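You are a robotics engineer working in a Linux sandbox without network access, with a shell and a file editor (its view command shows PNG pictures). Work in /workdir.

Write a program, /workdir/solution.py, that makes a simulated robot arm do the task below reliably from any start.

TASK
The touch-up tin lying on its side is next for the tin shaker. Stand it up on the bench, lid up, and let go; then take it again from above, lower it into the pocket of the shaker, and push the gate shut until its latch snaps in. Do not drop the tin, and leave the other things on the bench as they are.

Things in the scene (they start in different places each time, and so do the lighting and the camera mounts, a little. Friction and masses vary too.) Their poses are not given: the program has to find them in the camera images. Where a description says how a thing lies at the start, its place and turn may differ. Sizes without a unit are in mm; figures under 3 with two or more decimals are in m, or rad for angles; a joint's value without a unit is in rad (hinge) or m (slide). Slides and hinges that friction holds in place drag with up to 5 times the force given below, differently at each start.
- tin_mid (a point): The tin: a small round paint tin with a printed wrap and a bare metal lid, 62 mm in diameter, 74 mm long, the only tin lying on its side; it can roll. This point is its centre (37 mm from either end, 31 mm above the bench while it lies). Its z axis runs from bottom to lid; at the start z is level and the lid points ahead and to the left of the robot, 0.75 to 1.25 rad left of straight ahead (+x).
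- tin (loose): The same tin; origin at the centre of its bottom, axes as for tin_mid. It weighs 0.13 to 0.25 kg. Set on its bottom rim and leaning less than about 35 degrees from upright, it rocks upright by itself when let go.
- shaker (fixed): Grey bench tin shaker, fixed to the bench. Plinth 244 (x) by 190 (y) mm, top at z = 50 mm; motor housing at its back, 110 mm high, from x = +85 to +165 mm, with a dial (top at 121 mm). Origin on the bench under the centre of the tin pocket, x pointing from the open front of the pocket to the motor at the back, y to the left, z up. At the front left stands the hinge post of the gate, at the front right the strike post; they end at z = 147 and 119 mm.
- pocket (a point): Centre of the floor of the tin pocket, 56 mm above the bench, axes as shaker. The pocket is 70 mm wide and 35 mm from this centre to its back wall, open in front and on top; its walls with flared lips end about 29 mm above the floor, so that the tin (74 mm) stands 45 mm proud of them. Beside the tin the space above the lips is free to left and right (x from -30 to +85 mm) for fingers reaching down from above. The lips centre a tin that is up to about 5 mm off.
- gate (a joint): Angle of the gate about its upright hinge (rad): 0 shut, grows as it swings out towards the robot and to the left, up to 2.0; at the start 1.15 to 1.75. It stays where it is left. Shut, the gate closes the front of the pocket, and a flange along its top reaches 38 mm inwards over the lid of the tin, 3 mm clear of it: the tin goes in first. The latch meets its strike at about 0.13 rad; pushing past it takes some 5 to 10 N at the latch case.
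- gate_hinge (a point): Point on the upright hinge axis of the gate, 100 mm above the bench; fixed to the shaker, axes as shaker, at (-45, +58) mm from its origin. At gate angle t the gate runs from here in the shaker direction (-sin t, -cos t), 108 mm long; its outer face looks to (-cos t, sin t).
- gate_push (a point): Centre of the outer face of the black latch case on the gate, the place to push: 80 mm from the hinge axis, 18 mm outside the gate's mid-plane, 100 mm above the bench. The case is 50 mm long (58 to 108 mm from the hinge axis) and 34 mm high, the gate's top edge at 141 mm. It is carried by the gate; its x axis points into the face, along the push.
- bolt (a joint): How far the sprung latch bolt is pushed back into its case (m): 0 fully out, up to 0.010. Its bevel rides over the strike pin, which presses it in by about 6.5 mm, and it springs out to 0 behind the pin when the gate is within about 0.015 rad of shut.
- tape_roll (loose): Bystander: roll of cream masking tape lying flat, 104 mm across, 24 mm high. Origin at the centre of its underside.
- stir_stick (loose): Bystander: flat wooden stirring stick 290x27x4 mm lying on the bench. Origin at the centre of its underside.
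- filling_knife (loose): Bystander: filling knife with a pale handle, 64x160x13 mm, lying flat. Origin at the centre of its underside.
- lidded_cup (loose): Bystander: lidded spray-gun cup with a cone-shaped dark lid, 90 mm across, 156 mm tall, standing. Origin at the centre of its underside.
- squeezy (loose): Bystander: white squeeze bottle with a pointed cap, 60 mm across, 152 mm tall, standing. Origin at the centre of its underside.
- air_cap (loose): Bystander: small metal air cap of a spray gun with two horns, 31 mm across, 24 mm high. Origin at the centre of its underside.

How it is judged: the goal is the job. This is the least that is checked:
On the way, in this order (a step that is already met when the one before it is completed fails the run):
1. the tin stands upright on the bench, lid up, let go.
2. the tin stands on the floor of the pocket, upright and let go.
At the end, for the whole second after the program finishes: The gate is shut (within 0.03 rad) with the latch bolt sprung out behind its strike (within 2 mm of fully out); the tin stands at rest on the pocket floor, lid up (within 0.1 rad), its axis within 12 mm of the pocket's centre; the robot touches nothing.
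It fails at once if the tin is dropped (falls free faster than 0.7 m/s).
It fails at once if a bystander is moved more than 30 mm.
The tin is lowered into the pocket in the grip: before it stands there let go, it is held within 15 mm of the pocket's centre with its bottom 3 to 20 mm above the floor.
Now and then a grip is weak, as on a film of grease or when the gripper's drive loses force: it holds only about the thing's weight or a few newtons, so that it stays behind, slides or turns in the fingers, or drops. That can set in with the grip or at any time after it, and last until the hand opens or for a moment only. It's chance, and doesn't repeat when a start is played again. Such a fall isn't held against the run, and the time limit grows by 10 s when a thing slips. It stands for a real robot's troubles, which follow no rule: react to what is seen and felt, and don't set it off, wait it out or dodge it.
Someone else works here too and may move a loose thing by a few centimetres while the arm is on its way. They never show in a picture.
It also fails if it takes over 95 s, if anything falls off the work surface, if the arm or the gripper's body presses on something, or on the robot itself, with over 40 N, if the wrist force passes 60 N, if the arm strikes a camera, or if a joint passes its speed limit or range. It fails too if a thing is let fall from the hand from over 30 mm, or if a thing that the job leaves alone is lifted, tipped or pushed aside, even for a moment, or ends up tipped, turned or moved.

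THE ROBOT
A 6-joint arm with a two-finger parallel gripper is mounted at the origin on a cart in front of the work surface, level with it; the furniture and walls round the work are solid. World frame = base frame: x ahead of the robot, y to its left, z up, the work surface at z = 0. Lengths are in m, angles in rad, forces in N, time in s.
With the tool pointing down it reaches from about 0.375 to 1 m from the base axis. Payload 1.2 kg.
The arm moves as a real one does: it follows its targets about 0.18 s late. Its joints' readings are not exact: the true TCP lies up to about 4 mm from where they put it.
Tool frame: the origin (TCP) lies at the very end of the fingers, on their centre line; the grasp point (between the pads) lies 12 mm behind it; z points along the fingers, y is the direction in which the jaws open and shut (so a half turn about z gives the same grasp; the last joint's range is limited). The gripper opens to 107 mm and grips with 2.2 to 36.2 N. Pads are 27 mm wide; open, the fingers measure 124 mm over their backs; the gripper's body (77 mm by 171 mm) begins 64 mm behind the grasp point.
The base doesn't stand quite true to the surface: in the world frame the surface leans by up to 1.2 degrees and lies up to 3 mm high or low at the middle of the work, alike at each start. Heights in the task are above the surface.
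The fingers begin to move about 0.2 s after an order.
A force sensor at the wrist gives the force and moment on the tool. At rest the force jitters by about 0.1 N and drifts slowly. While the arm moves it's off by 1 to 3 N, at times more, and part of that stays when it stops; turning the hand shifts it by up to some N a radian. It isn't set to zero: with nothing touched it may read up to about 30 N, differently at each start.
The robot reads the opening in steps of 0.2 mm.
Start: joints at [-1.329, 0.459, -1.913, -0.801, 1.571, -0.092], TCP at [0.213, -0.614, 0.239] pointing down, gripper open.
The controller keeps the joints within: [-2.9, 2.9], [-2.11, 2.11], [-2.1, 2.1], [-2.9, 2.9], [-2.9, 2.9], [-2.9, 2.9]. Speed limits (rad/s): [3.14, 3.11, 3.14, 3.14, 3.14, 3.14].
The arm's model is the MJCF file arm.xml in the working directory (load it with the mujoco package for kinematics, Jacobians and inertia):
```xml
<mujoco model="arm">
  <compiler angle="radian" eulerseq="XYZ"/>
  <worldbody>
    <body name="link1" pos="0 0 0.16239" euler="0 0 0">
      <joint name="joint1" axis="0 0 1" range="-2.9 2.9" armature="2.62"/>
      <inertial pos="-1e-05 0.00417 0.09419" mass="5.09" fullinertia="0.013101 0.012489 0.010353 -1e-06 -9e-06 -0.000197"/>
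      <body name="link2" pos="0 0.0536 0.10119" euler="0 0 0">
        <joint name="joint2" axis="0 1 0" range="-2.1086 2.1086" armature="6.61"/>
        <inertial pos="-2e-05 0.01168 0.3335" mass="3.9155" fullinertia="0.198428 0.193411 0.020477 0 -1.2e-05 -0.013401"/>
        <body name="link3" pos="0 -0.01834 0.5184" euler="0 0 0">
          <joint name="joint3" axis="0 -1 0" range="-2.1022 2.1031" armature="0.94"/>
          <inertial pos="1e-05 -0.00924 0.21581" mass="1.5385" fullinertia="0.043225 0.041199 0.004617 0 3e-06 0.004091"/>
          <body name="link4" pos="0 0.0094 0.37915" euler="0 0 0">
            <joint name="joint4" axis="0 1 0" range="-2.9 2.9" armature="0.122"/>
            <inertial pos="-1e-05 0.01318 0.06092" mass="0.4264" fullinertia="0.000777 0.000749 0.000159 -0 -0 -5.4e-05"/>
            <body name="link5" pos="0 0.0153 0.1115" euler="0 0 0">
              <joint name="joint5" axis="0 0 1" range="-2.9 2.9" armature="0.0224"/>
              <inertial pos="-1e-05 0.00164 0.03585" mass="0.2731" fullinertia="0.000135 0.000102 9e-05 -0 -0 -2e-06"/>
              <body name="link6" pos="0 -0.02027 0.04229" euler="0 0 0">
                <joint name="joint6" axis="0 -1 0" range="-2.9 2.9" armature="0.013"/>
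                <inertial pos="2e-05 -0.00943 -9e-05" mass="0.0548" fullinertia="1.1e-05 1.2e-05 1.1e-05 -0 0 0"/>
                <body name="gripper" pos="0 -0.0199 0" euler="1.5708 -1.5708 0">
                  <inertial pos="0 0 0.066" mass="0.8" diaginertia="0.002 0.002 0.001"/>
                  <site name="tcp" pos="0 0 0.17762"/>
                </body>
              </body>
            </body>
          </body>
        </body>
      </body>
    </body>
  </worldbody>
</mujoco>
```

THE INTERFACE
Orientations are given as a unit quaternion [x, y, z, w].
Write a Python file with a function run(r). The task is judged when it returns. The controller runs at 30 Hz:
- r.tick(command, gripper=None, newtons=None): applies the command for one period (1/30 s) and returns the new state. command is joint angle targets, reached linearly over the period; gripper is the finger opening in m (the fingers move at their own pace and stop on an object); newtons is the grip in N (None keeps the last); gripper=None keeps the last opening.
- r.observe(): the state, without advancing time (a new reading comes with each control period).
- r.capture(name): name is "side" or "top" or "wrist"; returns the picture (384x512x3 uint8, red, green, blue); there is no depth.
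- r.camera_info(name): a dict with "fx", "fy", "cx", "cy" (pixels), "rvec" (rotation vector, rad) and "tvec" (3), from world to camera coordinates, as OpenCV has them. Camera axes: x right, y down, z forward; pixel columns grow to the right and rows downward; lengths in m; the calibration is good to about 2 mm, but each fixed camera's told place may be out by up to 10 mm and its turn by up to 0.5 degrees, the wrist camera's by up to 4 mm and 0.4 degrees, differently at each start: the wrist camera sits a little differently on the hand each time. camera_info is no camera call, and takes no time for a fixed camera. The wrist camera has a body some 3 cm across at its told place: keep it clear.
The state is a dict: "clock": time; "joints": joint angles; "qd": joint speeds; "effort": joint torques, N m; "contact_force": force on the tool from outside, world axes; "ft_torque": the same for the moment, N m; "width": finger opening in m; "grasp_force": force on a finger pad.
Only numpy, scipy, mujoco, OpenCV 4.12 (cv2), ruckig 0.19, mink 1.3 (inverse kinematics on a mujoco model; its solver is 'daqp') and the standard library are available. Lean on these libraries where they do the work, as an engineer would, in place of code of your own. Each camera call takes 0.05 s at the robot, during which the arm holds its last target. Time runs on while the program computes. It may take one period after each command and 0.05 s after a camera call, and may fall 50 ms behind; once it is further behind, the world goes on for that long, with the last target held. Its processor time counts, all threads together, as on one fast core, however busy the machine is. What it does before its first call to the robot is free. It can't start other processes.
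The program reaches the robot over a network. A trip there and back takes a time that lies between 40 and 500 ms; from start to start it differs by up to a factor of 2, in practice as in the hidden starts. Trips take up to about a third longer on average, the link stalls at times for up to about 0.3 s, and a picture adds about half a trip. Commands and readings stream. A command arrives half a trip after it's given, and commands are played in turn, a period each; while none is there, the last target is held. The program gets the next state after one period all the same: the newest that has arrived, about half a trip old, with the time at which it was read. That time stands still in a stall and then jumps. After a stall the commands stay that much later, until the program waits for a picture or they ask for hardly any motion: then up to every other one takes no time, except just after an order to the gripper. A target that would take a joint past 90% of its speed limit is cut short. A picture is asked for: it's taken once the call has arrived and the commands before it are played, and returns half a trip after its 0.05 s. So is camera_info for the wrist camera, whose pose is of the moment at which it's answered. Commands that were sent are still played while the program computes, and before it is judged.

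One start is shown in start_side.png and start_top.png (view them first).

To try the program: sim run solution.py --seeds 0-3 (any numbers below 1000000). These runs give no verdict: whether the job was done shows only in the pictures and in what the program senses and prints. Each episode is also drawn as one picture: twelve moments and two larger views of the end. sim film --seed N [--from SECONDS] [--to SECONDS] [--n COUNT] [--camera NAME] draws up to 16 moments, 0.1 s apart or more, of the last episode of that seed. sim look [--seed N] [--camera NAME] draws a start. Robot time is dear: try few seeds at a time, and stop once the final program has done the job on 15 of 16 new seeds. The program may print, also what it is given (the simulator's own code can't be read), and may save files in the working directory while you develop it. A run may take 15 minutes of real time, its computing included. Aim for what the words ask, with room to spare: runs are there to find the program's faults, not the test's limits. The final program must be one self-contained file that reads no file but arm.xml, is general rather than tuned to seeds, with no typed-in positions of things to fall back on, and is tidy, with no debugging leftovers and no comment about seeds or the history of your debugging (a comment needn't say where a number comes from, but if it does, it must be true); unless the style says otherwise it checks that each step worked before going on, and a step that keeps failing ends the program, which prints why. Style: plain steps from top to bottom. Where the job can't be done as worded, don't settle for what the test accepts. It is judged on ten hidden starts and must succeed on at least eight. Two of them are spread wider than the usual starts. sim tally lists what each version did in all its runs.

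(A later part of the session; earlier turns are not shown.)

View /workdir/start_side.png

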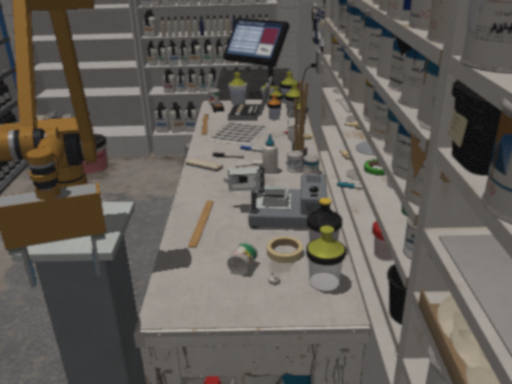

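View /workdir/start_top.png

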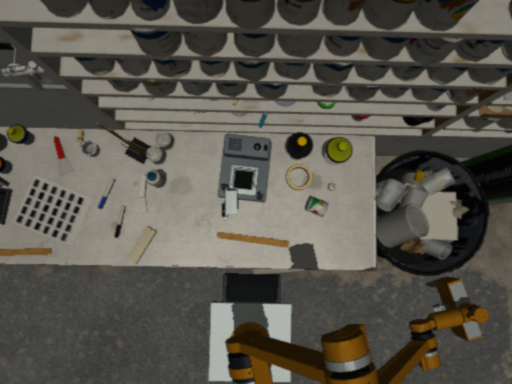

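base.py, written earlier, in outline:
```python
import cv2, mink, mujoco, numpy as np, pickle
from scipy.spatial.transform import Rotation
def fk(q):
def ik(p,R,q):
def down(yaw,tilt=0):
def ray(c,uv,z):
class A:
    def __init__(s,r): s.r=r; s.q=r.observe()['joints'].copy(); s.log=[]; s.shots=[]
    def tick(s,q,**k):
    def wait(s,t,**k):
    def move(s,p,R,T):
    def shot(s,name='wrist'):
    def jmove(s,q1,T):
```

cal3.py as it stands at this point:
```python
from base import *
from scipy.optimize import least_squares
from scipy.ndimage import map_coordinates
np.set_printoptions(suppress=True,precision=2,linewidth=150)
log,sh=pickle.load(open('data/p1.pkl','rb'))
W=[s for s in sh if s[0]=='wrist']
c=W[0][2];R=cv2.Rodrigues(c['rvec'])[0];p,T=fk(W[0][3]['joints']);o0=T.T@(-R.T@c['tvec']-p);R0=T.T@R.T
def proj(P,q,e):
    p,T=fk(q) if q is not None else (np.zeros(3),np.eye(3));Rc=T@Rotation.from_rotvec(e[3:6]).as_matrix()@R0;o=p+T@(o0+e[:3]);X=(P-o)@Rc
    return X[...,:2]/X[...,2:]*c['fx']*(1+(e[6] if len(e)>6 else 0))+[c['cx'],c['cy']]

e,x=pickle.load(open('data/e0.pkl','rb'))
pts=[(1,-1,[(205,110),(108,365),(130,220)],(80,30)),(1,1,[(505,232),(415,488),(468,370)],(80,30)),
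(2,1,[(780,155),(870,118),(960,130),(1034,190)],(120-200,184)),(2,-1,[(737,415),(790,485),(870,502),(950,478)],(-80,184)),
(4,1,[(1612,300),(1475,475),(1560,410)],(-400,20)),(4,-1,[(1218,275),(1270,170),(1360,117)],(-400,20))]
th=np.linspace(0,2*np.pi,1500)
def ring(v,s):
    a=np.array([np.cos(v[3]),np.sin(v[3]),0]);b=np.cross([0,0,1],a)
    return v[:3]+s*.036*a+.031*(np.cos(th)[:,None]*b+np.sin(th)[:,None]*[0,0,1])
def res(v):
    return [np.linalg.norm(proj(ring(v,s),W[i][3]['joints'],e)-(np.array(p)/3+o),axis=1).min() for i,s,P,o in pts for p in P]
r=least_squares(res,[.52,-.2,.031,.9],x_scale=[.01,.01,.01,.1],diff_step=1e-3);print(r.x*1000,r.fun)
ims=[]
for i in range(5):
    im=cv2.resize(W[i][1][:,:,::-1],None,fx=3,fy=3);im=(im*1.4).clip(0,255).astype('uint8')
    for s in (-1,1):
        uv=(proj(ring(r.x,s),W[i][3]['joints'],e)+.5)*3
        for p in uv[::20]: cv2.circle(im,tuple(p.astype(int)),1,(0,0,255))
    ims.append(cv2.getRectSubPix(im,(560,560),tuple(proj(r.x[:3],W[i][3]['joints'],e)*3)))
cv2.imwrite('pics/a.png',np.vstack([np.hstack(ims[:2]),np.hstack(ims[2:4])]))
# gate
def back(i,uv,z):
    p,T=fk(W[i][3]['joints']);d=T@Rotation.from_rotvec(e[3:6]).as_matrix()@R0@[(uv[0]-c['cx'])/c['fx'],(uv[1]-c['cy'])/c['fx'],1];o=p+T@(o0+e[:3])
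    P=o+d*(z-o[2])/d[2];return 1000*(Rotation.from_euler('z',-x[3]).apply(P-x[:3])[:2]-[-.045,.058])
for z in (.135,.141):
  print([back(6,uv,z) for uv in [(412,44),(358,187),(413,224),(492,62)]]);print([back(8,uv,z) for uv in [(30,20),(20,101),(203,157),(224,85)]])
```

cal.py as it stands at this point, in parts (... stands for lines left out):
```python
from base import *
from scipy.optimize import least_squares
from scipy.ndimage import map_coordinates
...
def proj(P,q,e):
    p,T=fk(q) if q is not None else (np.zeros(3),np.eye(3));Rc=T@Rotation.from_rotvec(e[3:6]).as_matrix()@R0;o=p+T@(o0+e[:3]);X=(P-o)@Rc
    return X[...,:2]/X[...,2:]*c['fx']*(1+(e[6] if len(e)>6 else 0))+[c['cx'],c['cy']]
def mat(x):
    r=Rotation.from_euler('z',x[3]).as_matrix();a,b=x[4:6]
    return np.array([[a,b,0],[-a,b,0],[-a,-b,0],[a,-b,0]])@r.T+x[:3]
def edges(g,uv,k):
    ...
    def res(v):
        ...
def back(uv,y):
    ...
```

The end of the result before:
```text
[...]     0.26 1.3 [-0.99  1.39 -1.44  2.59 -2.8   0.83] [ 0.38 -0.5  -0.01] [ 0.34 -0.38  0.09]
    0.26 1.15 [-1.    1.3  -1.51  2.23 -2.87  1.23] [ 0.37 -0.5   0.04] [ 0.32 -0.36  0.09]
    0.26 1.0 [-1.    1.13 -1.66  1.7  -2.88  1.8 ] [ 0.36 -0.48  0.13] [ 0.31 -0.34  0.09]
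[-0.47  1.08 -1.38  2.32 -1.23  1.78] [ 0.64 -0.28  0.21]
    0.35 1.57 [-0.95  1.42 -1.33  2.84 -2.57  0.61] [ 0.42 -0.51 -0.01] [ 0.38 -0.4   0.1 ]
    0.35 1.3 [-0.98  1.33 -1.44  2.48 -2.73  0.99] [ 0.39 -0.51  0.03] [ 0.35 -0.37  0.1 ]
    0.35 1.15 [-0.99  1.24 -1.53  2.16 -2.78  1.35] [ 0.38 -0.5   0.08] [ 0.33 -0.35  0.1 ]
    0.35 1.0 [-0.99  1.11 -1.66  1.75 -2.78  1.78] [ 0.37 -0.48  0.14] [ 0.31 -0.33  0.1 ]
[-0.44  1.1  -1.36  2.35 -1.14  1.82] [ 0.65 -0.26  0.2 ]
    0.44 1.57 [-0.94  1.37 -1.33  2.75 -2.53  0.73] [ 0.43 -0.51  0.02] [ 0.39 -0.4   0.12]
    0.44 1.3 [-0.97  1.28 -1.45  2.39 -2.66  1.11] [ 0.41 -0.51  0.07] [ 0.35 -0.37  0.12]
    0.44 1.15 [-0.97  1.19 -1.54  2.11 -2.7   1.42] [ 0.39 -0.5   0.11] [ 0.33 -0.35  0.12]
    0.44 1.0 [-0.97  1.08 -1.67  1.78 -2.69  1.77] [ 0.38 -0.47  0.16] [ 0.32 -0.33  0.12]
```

```bash
cd /workdir; cat > probe.py <<'E'
from base import *
def run(r):
    a=A(r); a.shot('top'); a.shot('side')
    p=(.45,-.2,.22);q1=ik(p,down(np.pi),seedB(p))
    a.jmove(q1,2.6)
    def G(g,yaw,tilt,T):
        R=down(yaw,tilt);a.move(np.array(g)+.012*R[:,2],R,T)
    def rep(t):
        st=a.wait(.5);print(t,round(st['clock'],1),fk(st['joints'])[0].round(4),st['contact_force'].round(1),round(st['width'],4),round(st['grasp_force'],1));return st
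    def creep(d,step,n,lim):
        f0=rep('c0')['contact_force']
        for i in range(n):
            p,R=fk(a.q);a.move(p+np.array(d)*step,R,.15);f=rep('c')['contact_force']
            if np.linalg.norm(f-f0)>lim:break
    g=np.array([.4664,-.2483,.030]);az=.9;al=.5;yf=np.arctan2(g[1],g[0])+.95;R=down(az,al)
    G(g-.1*R[:,2],az,al,1.6);a.wait(.4,gripper=.085);a.shot()
    G(g,az,al,1.2);rep('at');a.shot();a.wait(.6,gripper=0,newtons=25);rep('grip');a.shot()
    G(g+[0,0,.04],az,al,.7);rep('up');a.shot()
    for u in np.linspace(0,1,76)[1:]:
        u=u**3*(10-15*u+6*u*u);R=down(az+u*(yf-az),al-u*np.pi/2);a.tick(ik(g+[0,0,.04]+.012*R[:,2],R,a.q))
    rep('turned');a.shot();a.shot('side')
    G(g+[0,0,.011],yf,al-np.pi/2,.8);creep((0,0,-1),.0015,8,10)
    a.wait(.7,gripper=.1);a.shot()
    G(g-.06*R[:,2]+[0,0,.03],yf,al-np.pi/2,1);rep('off');a.shot()
    G(g-.06*R[:,2]+[0,0,.1],yf,al-np.pi/2,.8)
    for u in np.linspace(0,1,76)[1:]:
        u=u**3*(10-15*u+6*u*u);R2=down(yf+u*(1.2-yf),(al-np.pi/2)*(1-u));a.tick(ik(g+(-.06*R[:,2])*(1-u)+[0,0,.1]+.012*R2[:,2],R2,a.q))
    a.wait(.1,gripper=.107)
    rad=np.arctan2(g[1],g[0])
    for yaw in rad+np.array([.9,1.6,2.3,3.0,3.7,4.4,5.1,5.45]):
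        dv=np.array([np.cos(yaw),np.sin(yaw),0]);G(g+.035*dv+[0,0,.1],yaw,0,1.);a.wait(.4);a.shot()
    ys=np.pi-.239
    G(g+[0,0,.1],ys,0,1.6);a.wait(.4,gripper=.08);a.shot()
    G(g+[0,0,.024],ys,0,1.);rep('at');a.shot();a.wait(.6,gripper=0,newtons=25);rep('grip');a.shot()
    G(g+[0,0,.135],ys,0,1.);rep('up');a.shot()
    P=np.array([.62,.08,.056]);S=Rotation.from_euler('z',-.239).as_matrix()
    G(P+S@[.01,-.15,.11],ys,0,1.3);G(P+[0,0,.11],ys,0,1.2);rep('over');a.shot();a.shot('side')
    G(P+[0,0,.059],ys,0,1.5);creep((0,0,-1),.0015,8,8);a.shot()
    a.wait(.7,gripper=.08);G(P+[0,0,.13],ys,0,1);a.wait(.4);a.shot()
    def gp(t,out,z):
        return P*[1,1,0]+S@(np.array([-.045,.058,z])+.08*np.array([-np.sin(t),-np.cos(t),0])+(.018+.0135+out)*np.array([-np.cos(t),np.sin(t),0]))
    G(gp(1.57,.02,.186),ys-1.57,0,1.5);a.wait(.4);a.shot();a.wait(.7,gripper=0,newtons=20)
    G(gp(1.57,.015,.107),ys-1.57,0,1);a.wait(.3);a.shot()
    for u in np.linspace(0,1,121)[1:]:
        u=u*u*(3-2*u);t=1.57+u*(.16-1.57);R=down(ys-t);a.tick(ik(gp(t,.015*max(0,1-5*u),.095),R,a.q))
    a.wait(.3);a.shot()
    creep(S@[1,0,0],.0015,14,18);a.shot()
    G(gp(0,.02,.107),ys,0,.8);G(gp(0,.02,.19),ys,0,1);a.wait(.5,gripper=.107);a.shot();G(gp(0,-.07,.19),ys,0,1);a.wait(.5);a.shot();a.shot('top')
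    pickle.dump((a.log,a.shots),open('data/p2.pkl','wb'))
E
(cat base.py; tail -n +2 probe.py) > p.py; sim run p.py --seeds 0
```

```text
seed 0: ran (77.5 s)
  peaks (forces smoothed over 0.04 s; joint_speed as a share of its limit): {'wrist_N': 19.82, 'joint_speed': 0.89}
  printed:
    at 7.0 [ 0.463  -0.2527  0.0198] [  1.7   6.9 -17.1] 0.085 0.0
    grip 8.4 [ 0.4628 -0.2529  0.0195] [  2.2   6.9 -16.5] 0.0616 25.0
    up 9.8 [ 0.4627 -0.2528  0.0592] [  2.    6.2 -19.4] 0.0616 25.0
    turned 13.1 [ 0.4759 -0.2436  0.0643] [  3.5   8.9 -23.4] 0.0616 25.0
    c0 14.9 [ 0.4759 -0.2437  0.0355] [  3.1   8.8 -23.3] 0.0616 25.0
    c 15.5 [ 0.4758 -0.2436  0.0337] [  3.1   8.6 -23.2] 0.0616 25.0
    c 16.1 [ 0.4758 -0.2436  0.0322] [  3.2   9.  -23.1] 0.0616 25.0
    c 16.8 [ 0.4758 -0.2436  0.0307] [  3.3   9.  -23.2] 0.0616 25.0
    c 17.4 [ 0.4759 -0.2436  0.0299] [  3.3   8.2 -18.2] 0.0616 25.0
    c 18.0 [ 0.476  -0.2436  0.0298] [ 2.   6.5 -9.4] 0.0616 25.0
    off 20.5 [ 0.4288 -0.2668  0.0828] [  3.4   8.8 -21.6] 0.1 0.0
    at 41.4 [ 0.4665 -0.2484  0.0424] [  7.9   5.2 -18.5] 0.08 0.0
    grip 42.8 [ 0.4664 -0.2483  0.042 ] [  7.9   5.5 -18.4] 0.0616 25.0
    up 44.5 [ 0.4663 -0.2482  0.1525] [  7.6   5.3 -20.9] 0.0616 25.0
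    over 47.8 [0.6201 0.0792 0.1542] [  7.6   5.2 -20.5] 0.0616 25.0
    c0 50.3 [0.62   0.08   0.1031] [  7.8   5.2 -20.5] 0.0616 25.0
    c 50.9 [0.62   0.08   0.1023] [  8.7   5.5 -14.1] 0.0616 25.0
    c 51.5 [0.62   0.0801 0.1022] [ 9.2  6.  -7. ] 0.0616 24.9
    c0 63.7 [0.5299 0.0855 0.095 ] [  6.1   5.4 -17.7] 0.0005 0.4
    c 64.3 [0.5313 0.0851 0.0949] [  5.1   4.2 -18.7] 0.0005 0.7
    c 65.0 [0.5328 0.0848 0.095 ] [  5.2   4.1 -18.3] 0.0005 0.8
    c 65.6 [0.5334 0.0846 0.0951] [  1.4   5.2 -17.5] 0.0005 2.7
    c 66.2 [0.5343 0.0841 0.0951] [ -0.    3.9 -17.5] 0.0005 3.3
    c 66.9 [0.5353 0.0834 0.0951] [ -1.5   3.  -17.7] 0.0005 3.9
    c 67.5 [0.5363 0.0828 0.0952] [ -3.    2.3 -17.2] 0.0005 4.5
    c 68.1 [0.5409 0.0829 0.095 ] [  7.    4.7 -18.4] 0.0005 0.0
    c 68.8 [0.5413 0.0829 0.0949] [  6.3   4.5 -18.9] 0.0005 0.4
    c 69.4 [0.5417 0.0827 0.095 ] [  1.1   5.6 -18.9] 0.0005 3.1
    c 70.0 [0.5417 0.0827 0.0951] [ -3.2   6.3 -18.5] 0.0005 5.3
    c 70.7 [0.5418 0.0826 0.0952] [ -7.9   7.2 -17.9] 0.0005 7.5
    c 71.3 [0.5418 0.0826 0.0952] [-12.3   7.5 -17.7] 0.0005 9.8
seed 0 drawn, picture: /workdir/pics/film_4_0.png
1 run
```

View /workdir/pics/film_4_0.png

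```bash
cd /workdir; python -c "
from base import *
log,sh=pickle.load(open('data/p2.pkl','rb'))
ims=[s[1][:,:,::-1].copy() for s in sh if s[0]=='wrist'];print(len(ims))
for i,im in enumerate(ims): cv2.putText(im,str(i),(5,25),0,1,(0,0,255),2)
ims+=[ims[0]*0]*(30-len(ims))
cv2.imwrite('pics/a.png',np.vstack([np.hstack(ims[i:i+4]) for i in range(0,16,4)]))
ims+=[ims[0]*0]*2
cv2.imwrite('pics/b.png',np.vstack([np.hstack(ims[i:i+4]) for i in range(16,32,4)]))
"
```

View /workdir/pics/a.png

View /workdir/pics/b.png

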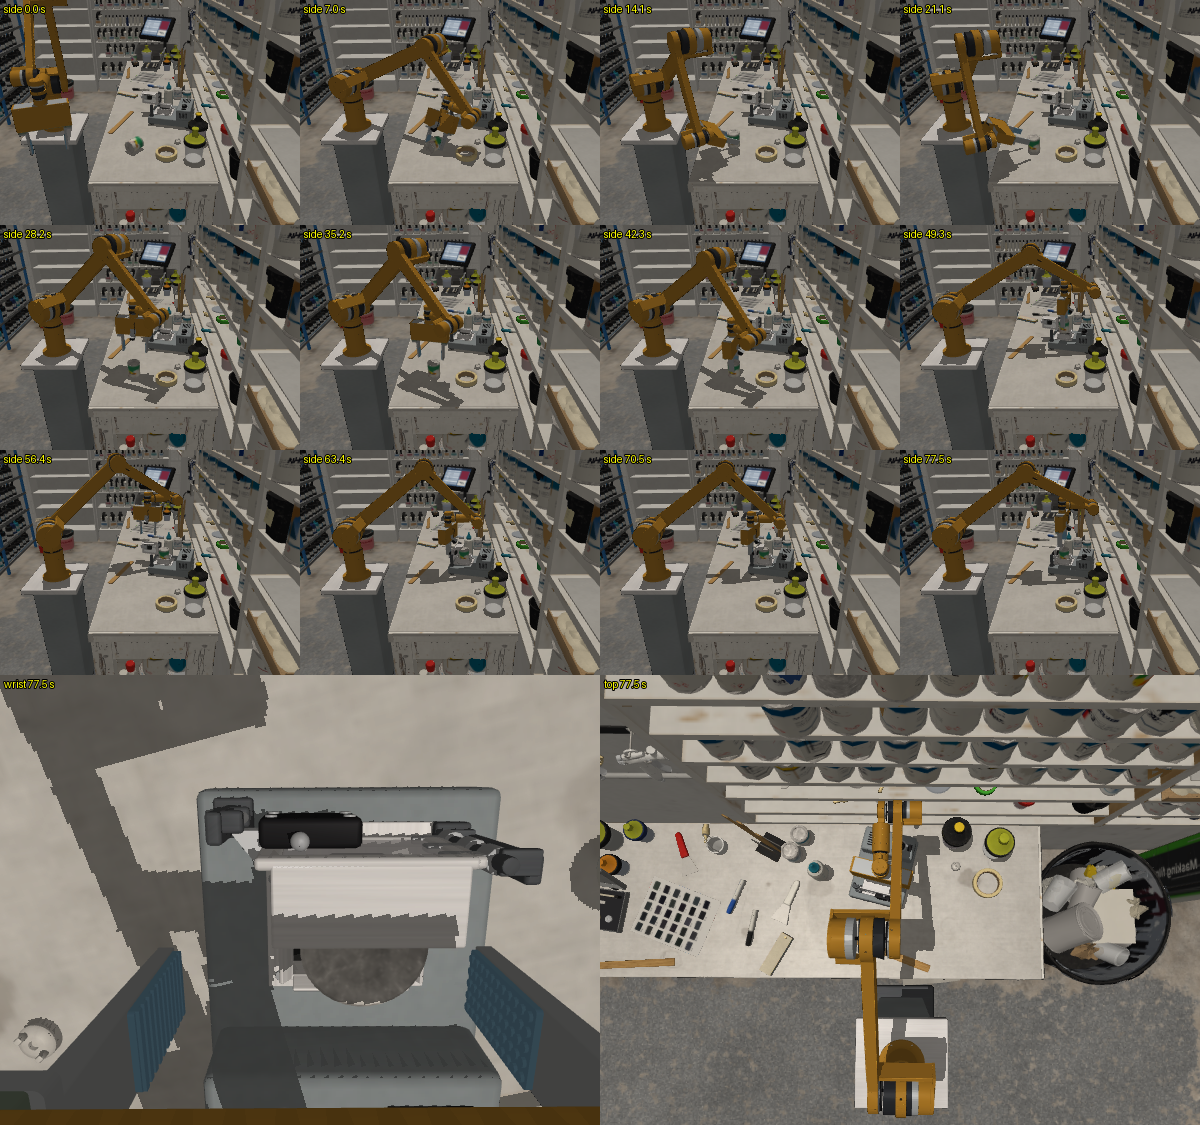

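```text
28
```

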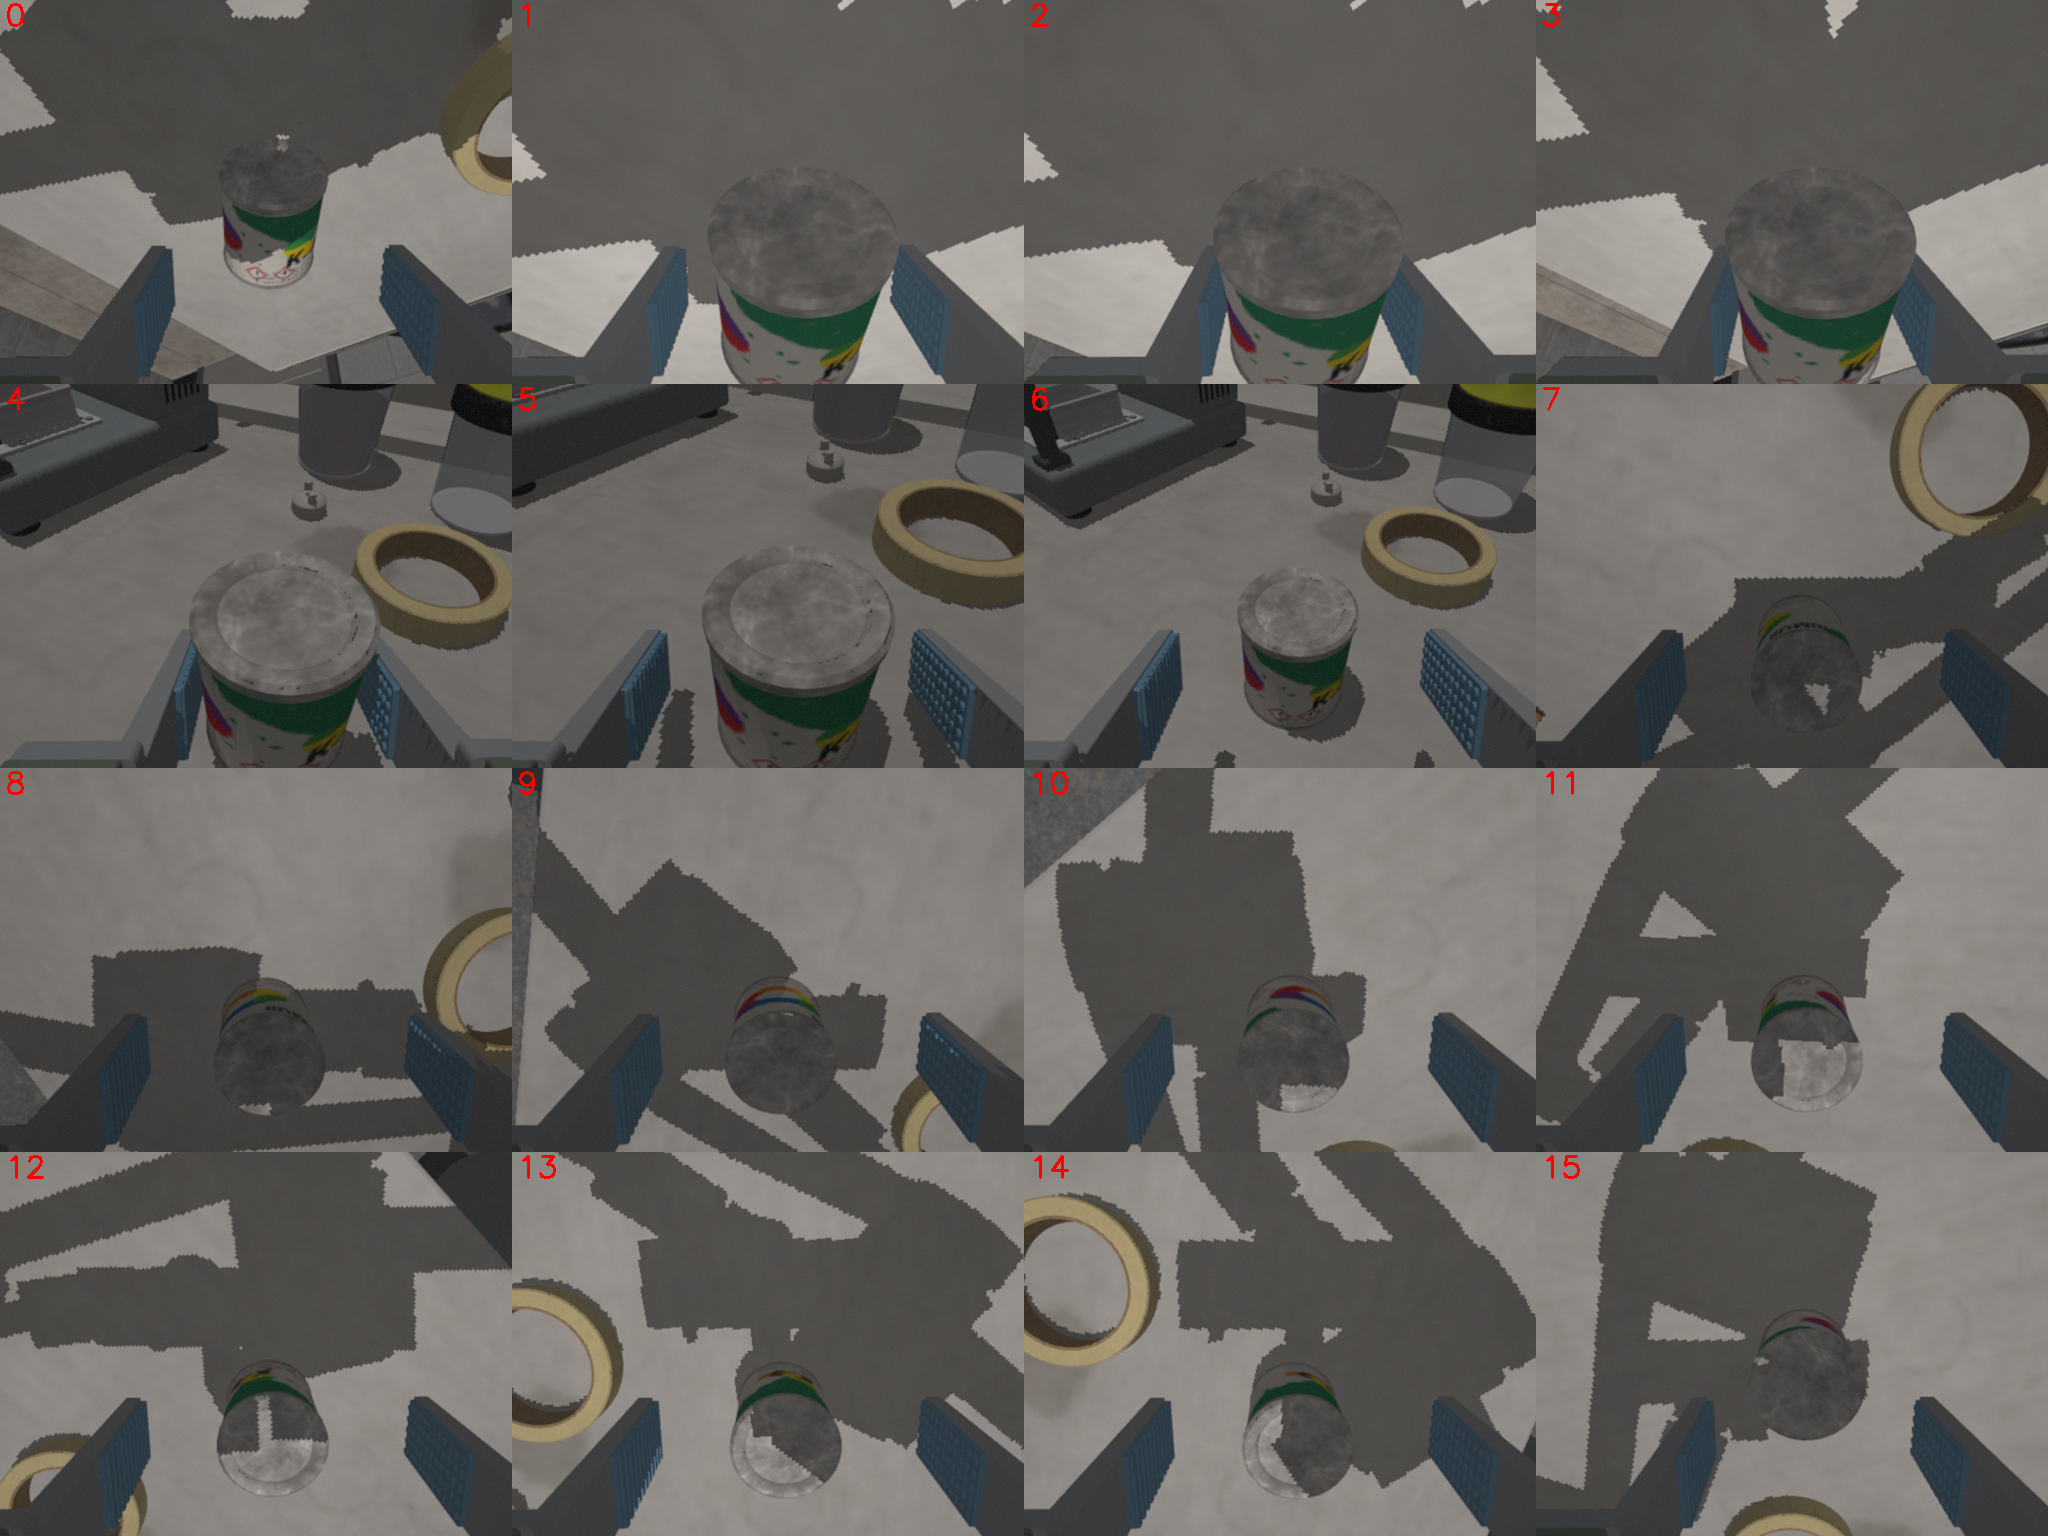

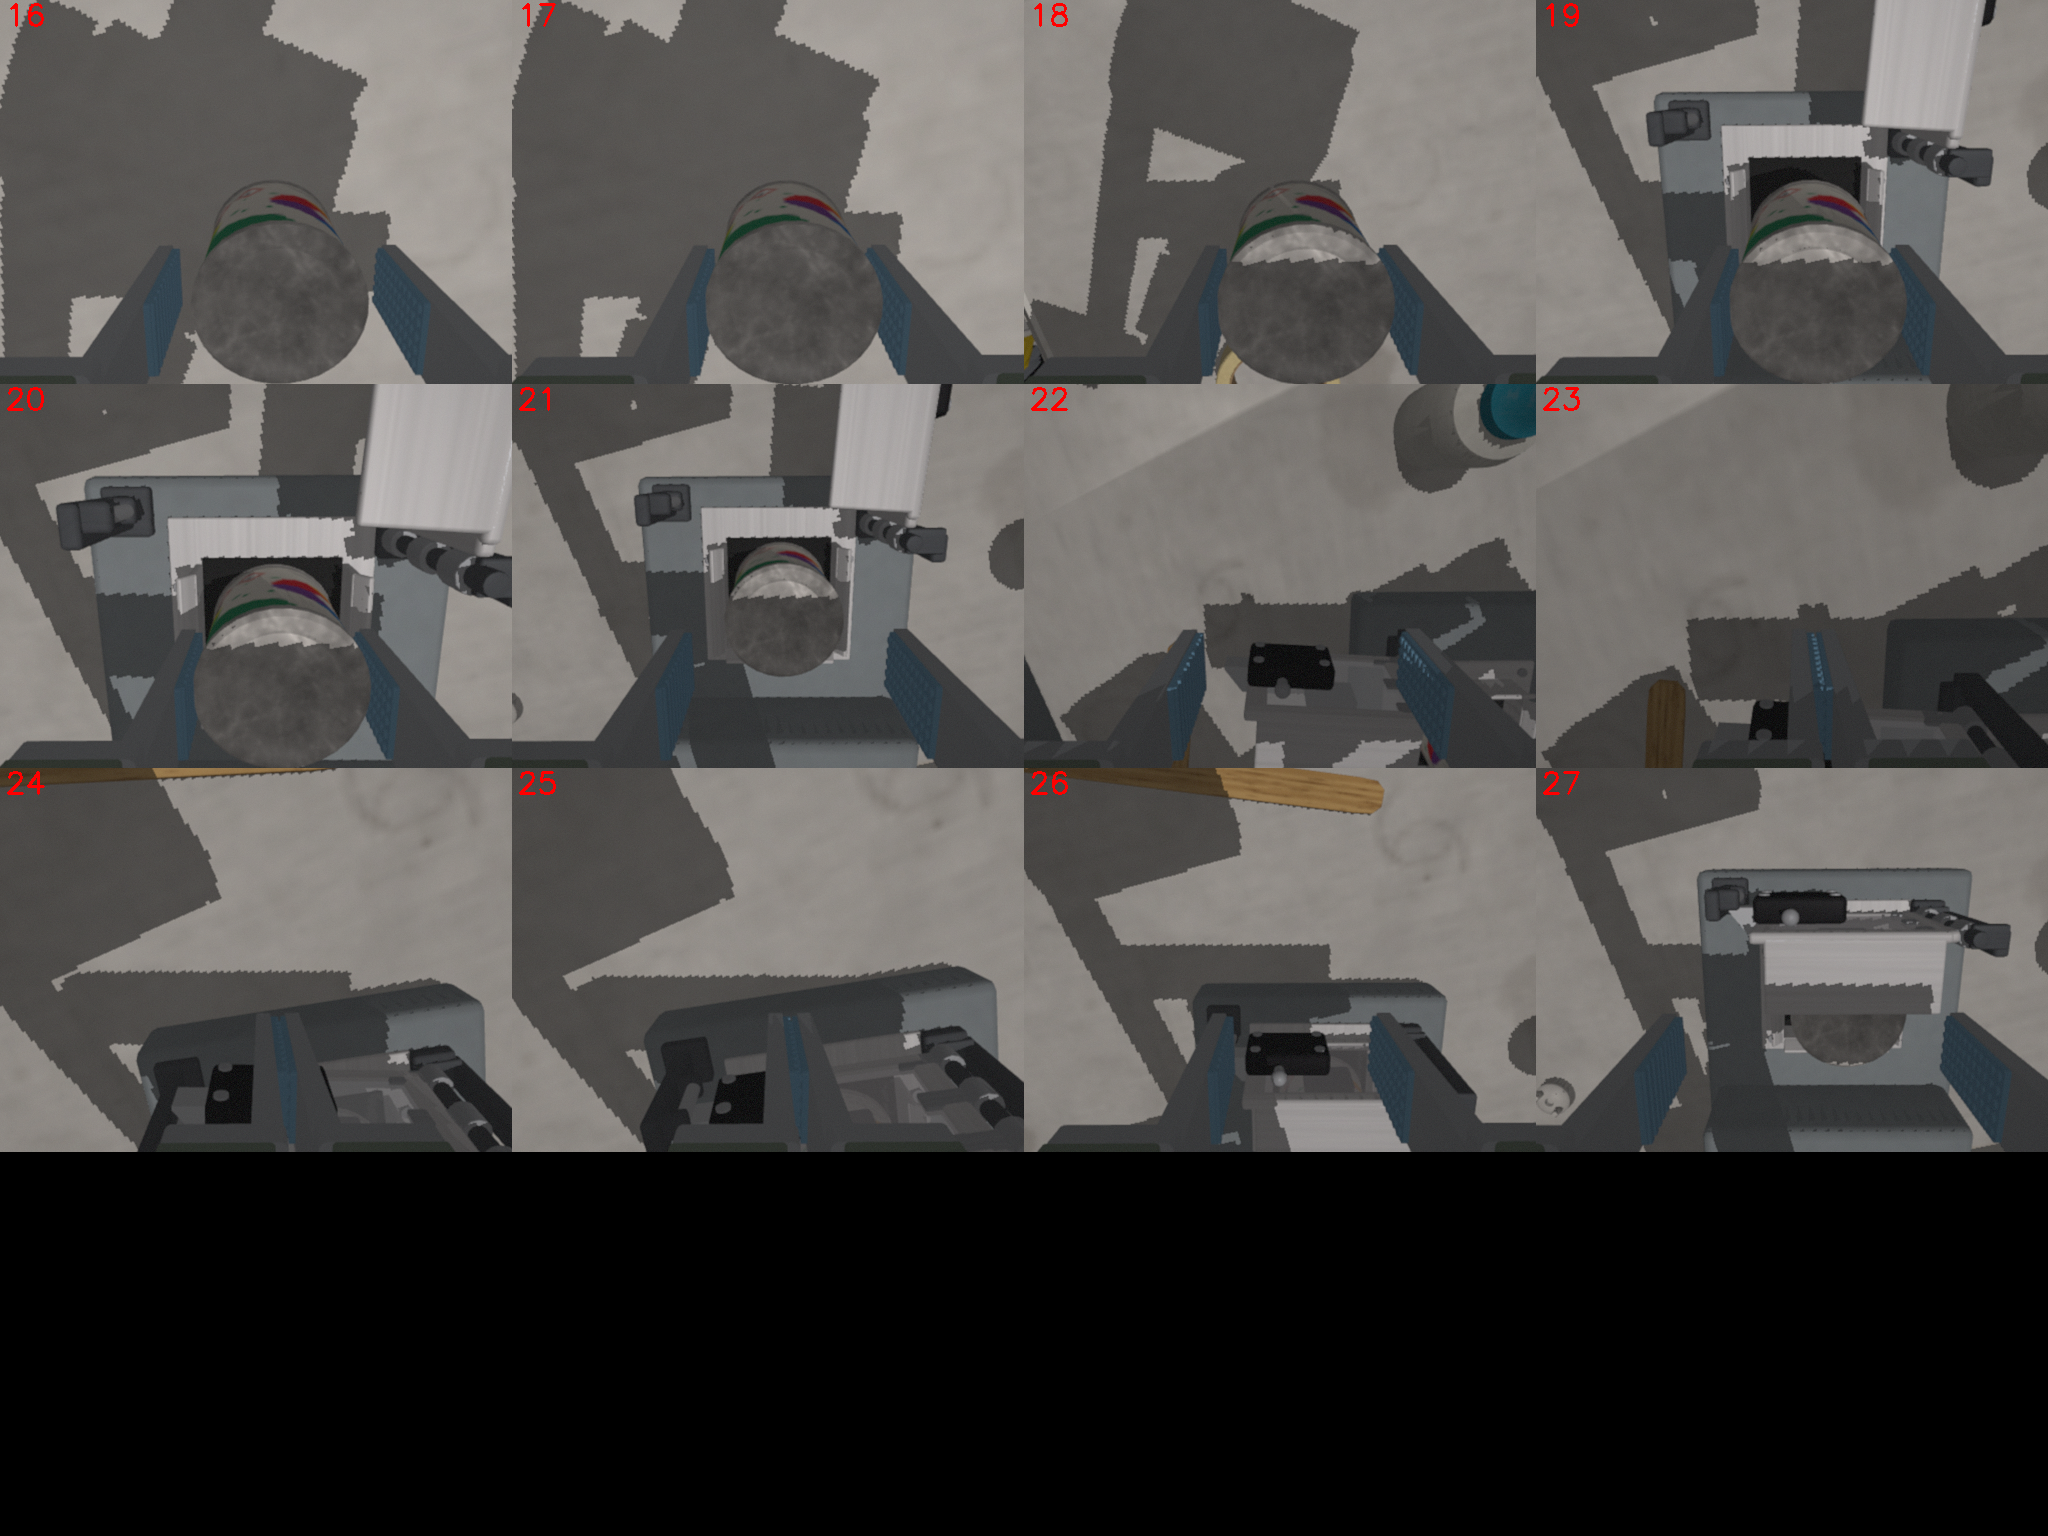

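```bash
cd /workdir; python - <<'E'
s=open('cal.py').read()
s=s[:s.index("def mat(x)")]
s+='''
e,x=pickle.load(open('data/e0.pkl','rb'))
W1=W;W=[s for s in pickle.load(open('data/p2.pkl','rb'))[1] if s[0]=='wrist']
def campos(q):
    p,T=fk(q);return p+T@(o0+e[:3])
TH,Z=np.meshgrid(np.radians(np.arange(0,360,.5)),np.arange(.037,-.037,-.00025))
def unwrap(s,c,R,rad=.030):
    N=np.stack([np.cos(TH),np.sin(TH),0*Z],-1)@R.T;P=c+rad*N+Z[...,None]*R[:,2]
    uv=proj(P,s[3]['joints'],e).astype('float32');d=campos(s[3]['joints'])-P;w=(d*N).sum(-1)/np.linalg.norm(d,axis=-1)
    return cv2.remap(s[1],uv[...,0],uv[...,1],cv2.INTER_CUBIC)*(w>.1)[...,None],w
'''
open('cal4.py','w').write(s)
E
cat > t.py <<'E'
from cal4 import *
c0=np.array([.4664,-.2483,.0355])
ims=[unwrap(W[i],c0,np.eye(3))[0] for i in (6,7,8,9,10,11,12,14)]
R=Rotation.from_euler('ZYZ',[.9026,np.pi/2,0]).as_matrix();yf=np.arctan2(c0[1],c0[0])+.95
R=R@Rotation.from_euler('z',-yf).as_matrix()
ims+=[unwrap(W1[i],np.array([.4664,-.2483,.0290]),R)[0] for i in (1,2)]
cv2.imwrite('pics/a.png',(np.vstack([np.hstack(ims[i:i+2]) for i in range(0,10,2)])[...,::-1]*1.7).clip(0,255))
E
python t.py
```

View /workdir/pics/a.png

```text
[ WARN:0@0.631] global loadsave.cpp:1063 imwrite_ Unsupported depth image for selected encoder is fallbacked to CV_8U.
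```

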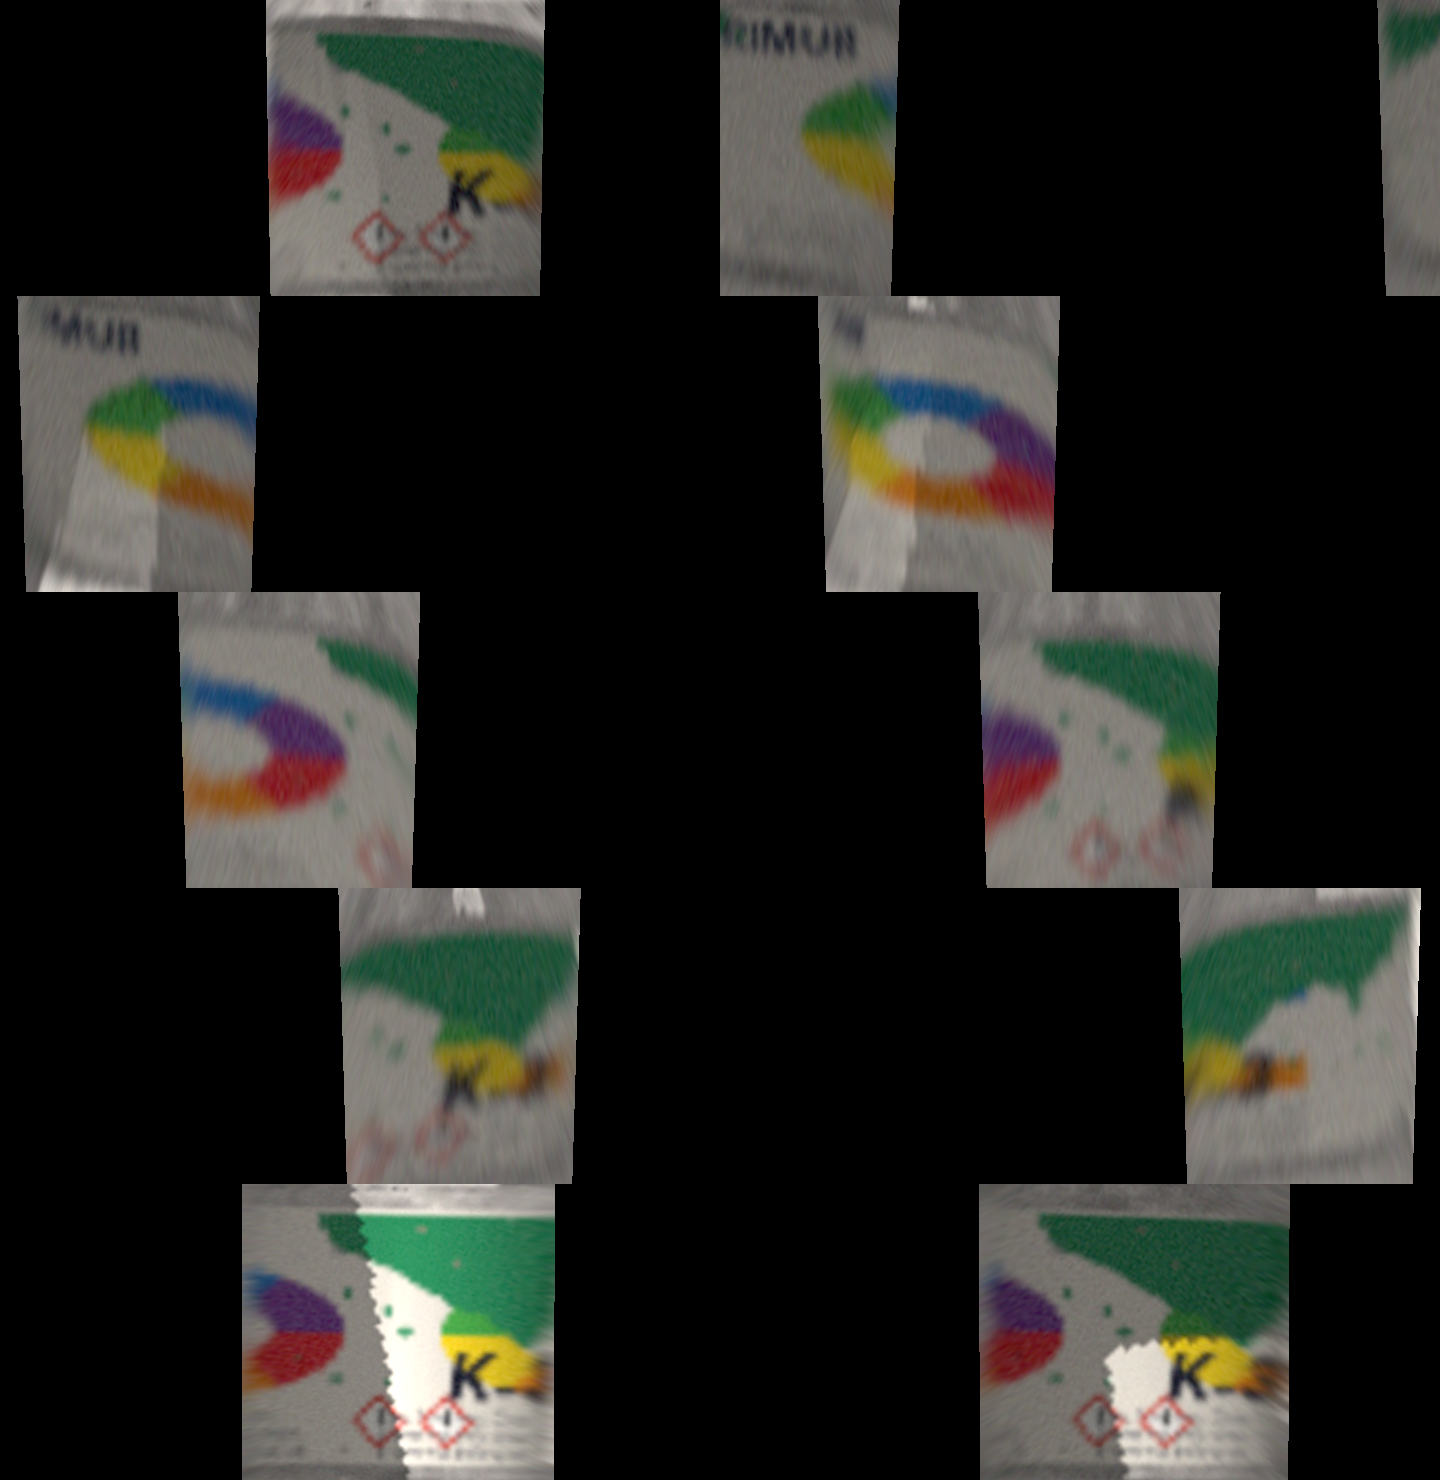

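```bash
cd /workdir; python - <<'E'
s=open('probe.py').read()
s=s[:s.index("    for yaw in rad+np.array")]
s=s.replace("G(g+[0,0,.011],yf,al-np.pi/2,.8);creep((0,0,-1),.0015,8,10)","G(g+[0,0,.0058],yf,al-np.pi/2,1.);rep('down')").replace("gripper=0,newtons=25","gripper=0.052,newtons=30")
s+='''    c=np.array([g[0],g[1],.037])
    def orbit(ys):
        for yaw in rad+np.array(ys):
            dv=np.array([np.cos(yaw),np.sin(yaw),0]);G(c+.075*dv+[0,0,.06],yaw,.6,1.5);a.wait(.5);a.shot()
    G(c+[0,0,.1],rad+2.,0,1)
    orbit([2.0,2.75,3.5,4.25,4.9])
    G(c+[0,0,.1],rad+4.7,0,1.3);G(c+[0,0,.02],rad+4.7,0,1);a.wait(.8,gripper=.052);rep('g');G(c+[0,0,.025],rad+4.7,0,.4);G(c+[0,0,.025],rad+4.7-np.pi,0,2.3);G(c+[0,0,.02],rad+4.7-np.pi,0,.5);a.wait(.4);a.wait(.7,gripper=.107);G(c+[0,0,.1],rad+2.,0,1)
    orbit([2.0,2.75,3.5,4.25,4.9])
    G(c+[-.1,.2,.25],np.pi,0,2);a.shot('top');a.shot('side')
    pickle.dump((a.log,a.shots),open('data/p3.pkl','wb'))
'''
open('probe3.py','w').write(s)
E
(cat base.py; tail -n +2 probe3.py) > p.py; sim run p.py --seeds 0;  python -c "
from base import *
log,sh=pickle.load(open('data/p3.pkl','rb'))
ims=[s[1][:,:,::-1].copy() for s in sh][-12:];print(len(ims))
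cv2.imwrite('pics/a.png',np.vstack([np.hstack(ims[i:i+4]) for i in range(0,12,4)]))"
```

View /workdir/pics/a.png

```text
seed 0: ran (58.07 s)
  peaks (forces smoothed over 0.04 s; joint_speed as a share of its limit): {'wrist_N': 5.63, 'joint_speed': 0.89}
  printed:
    at 7.0 [ 0.463  -0.2527  0.0198] [  1.7   6.9 -17.1] 0.085 0.0
    grip 8.4 [ 0.4628 -0.2529  0.0195] [  2.2   6.9 -16.5] 0.0616 30.0
    up 9.8 [ 0.4627 -0.2528  0.0592] [  2.    6.2 -19.4] 0.0616 30.0
    turned 13.1 [ 0.4759 -0.2436  0.0643] [  3.5   8.9 -23.4] 0.0616 30.0
    down 15.1 [ 0.4759 -0.2437  0.0303] [  3.2   8.8 -23.1] 0.0616 30.0
    off 17.6 [ 0.4288 -0.2668  0.0828] [  3.3   8.5 -21.8] 0.1 0.0
    g 37.3 [ 0.4665 -0.2484  0.0454] [  8.9   9.3 -13. ] 0.0616 30.0
seed 0 drawn, picture: /workdir/pics/film_5_0.png
1 run
12
```

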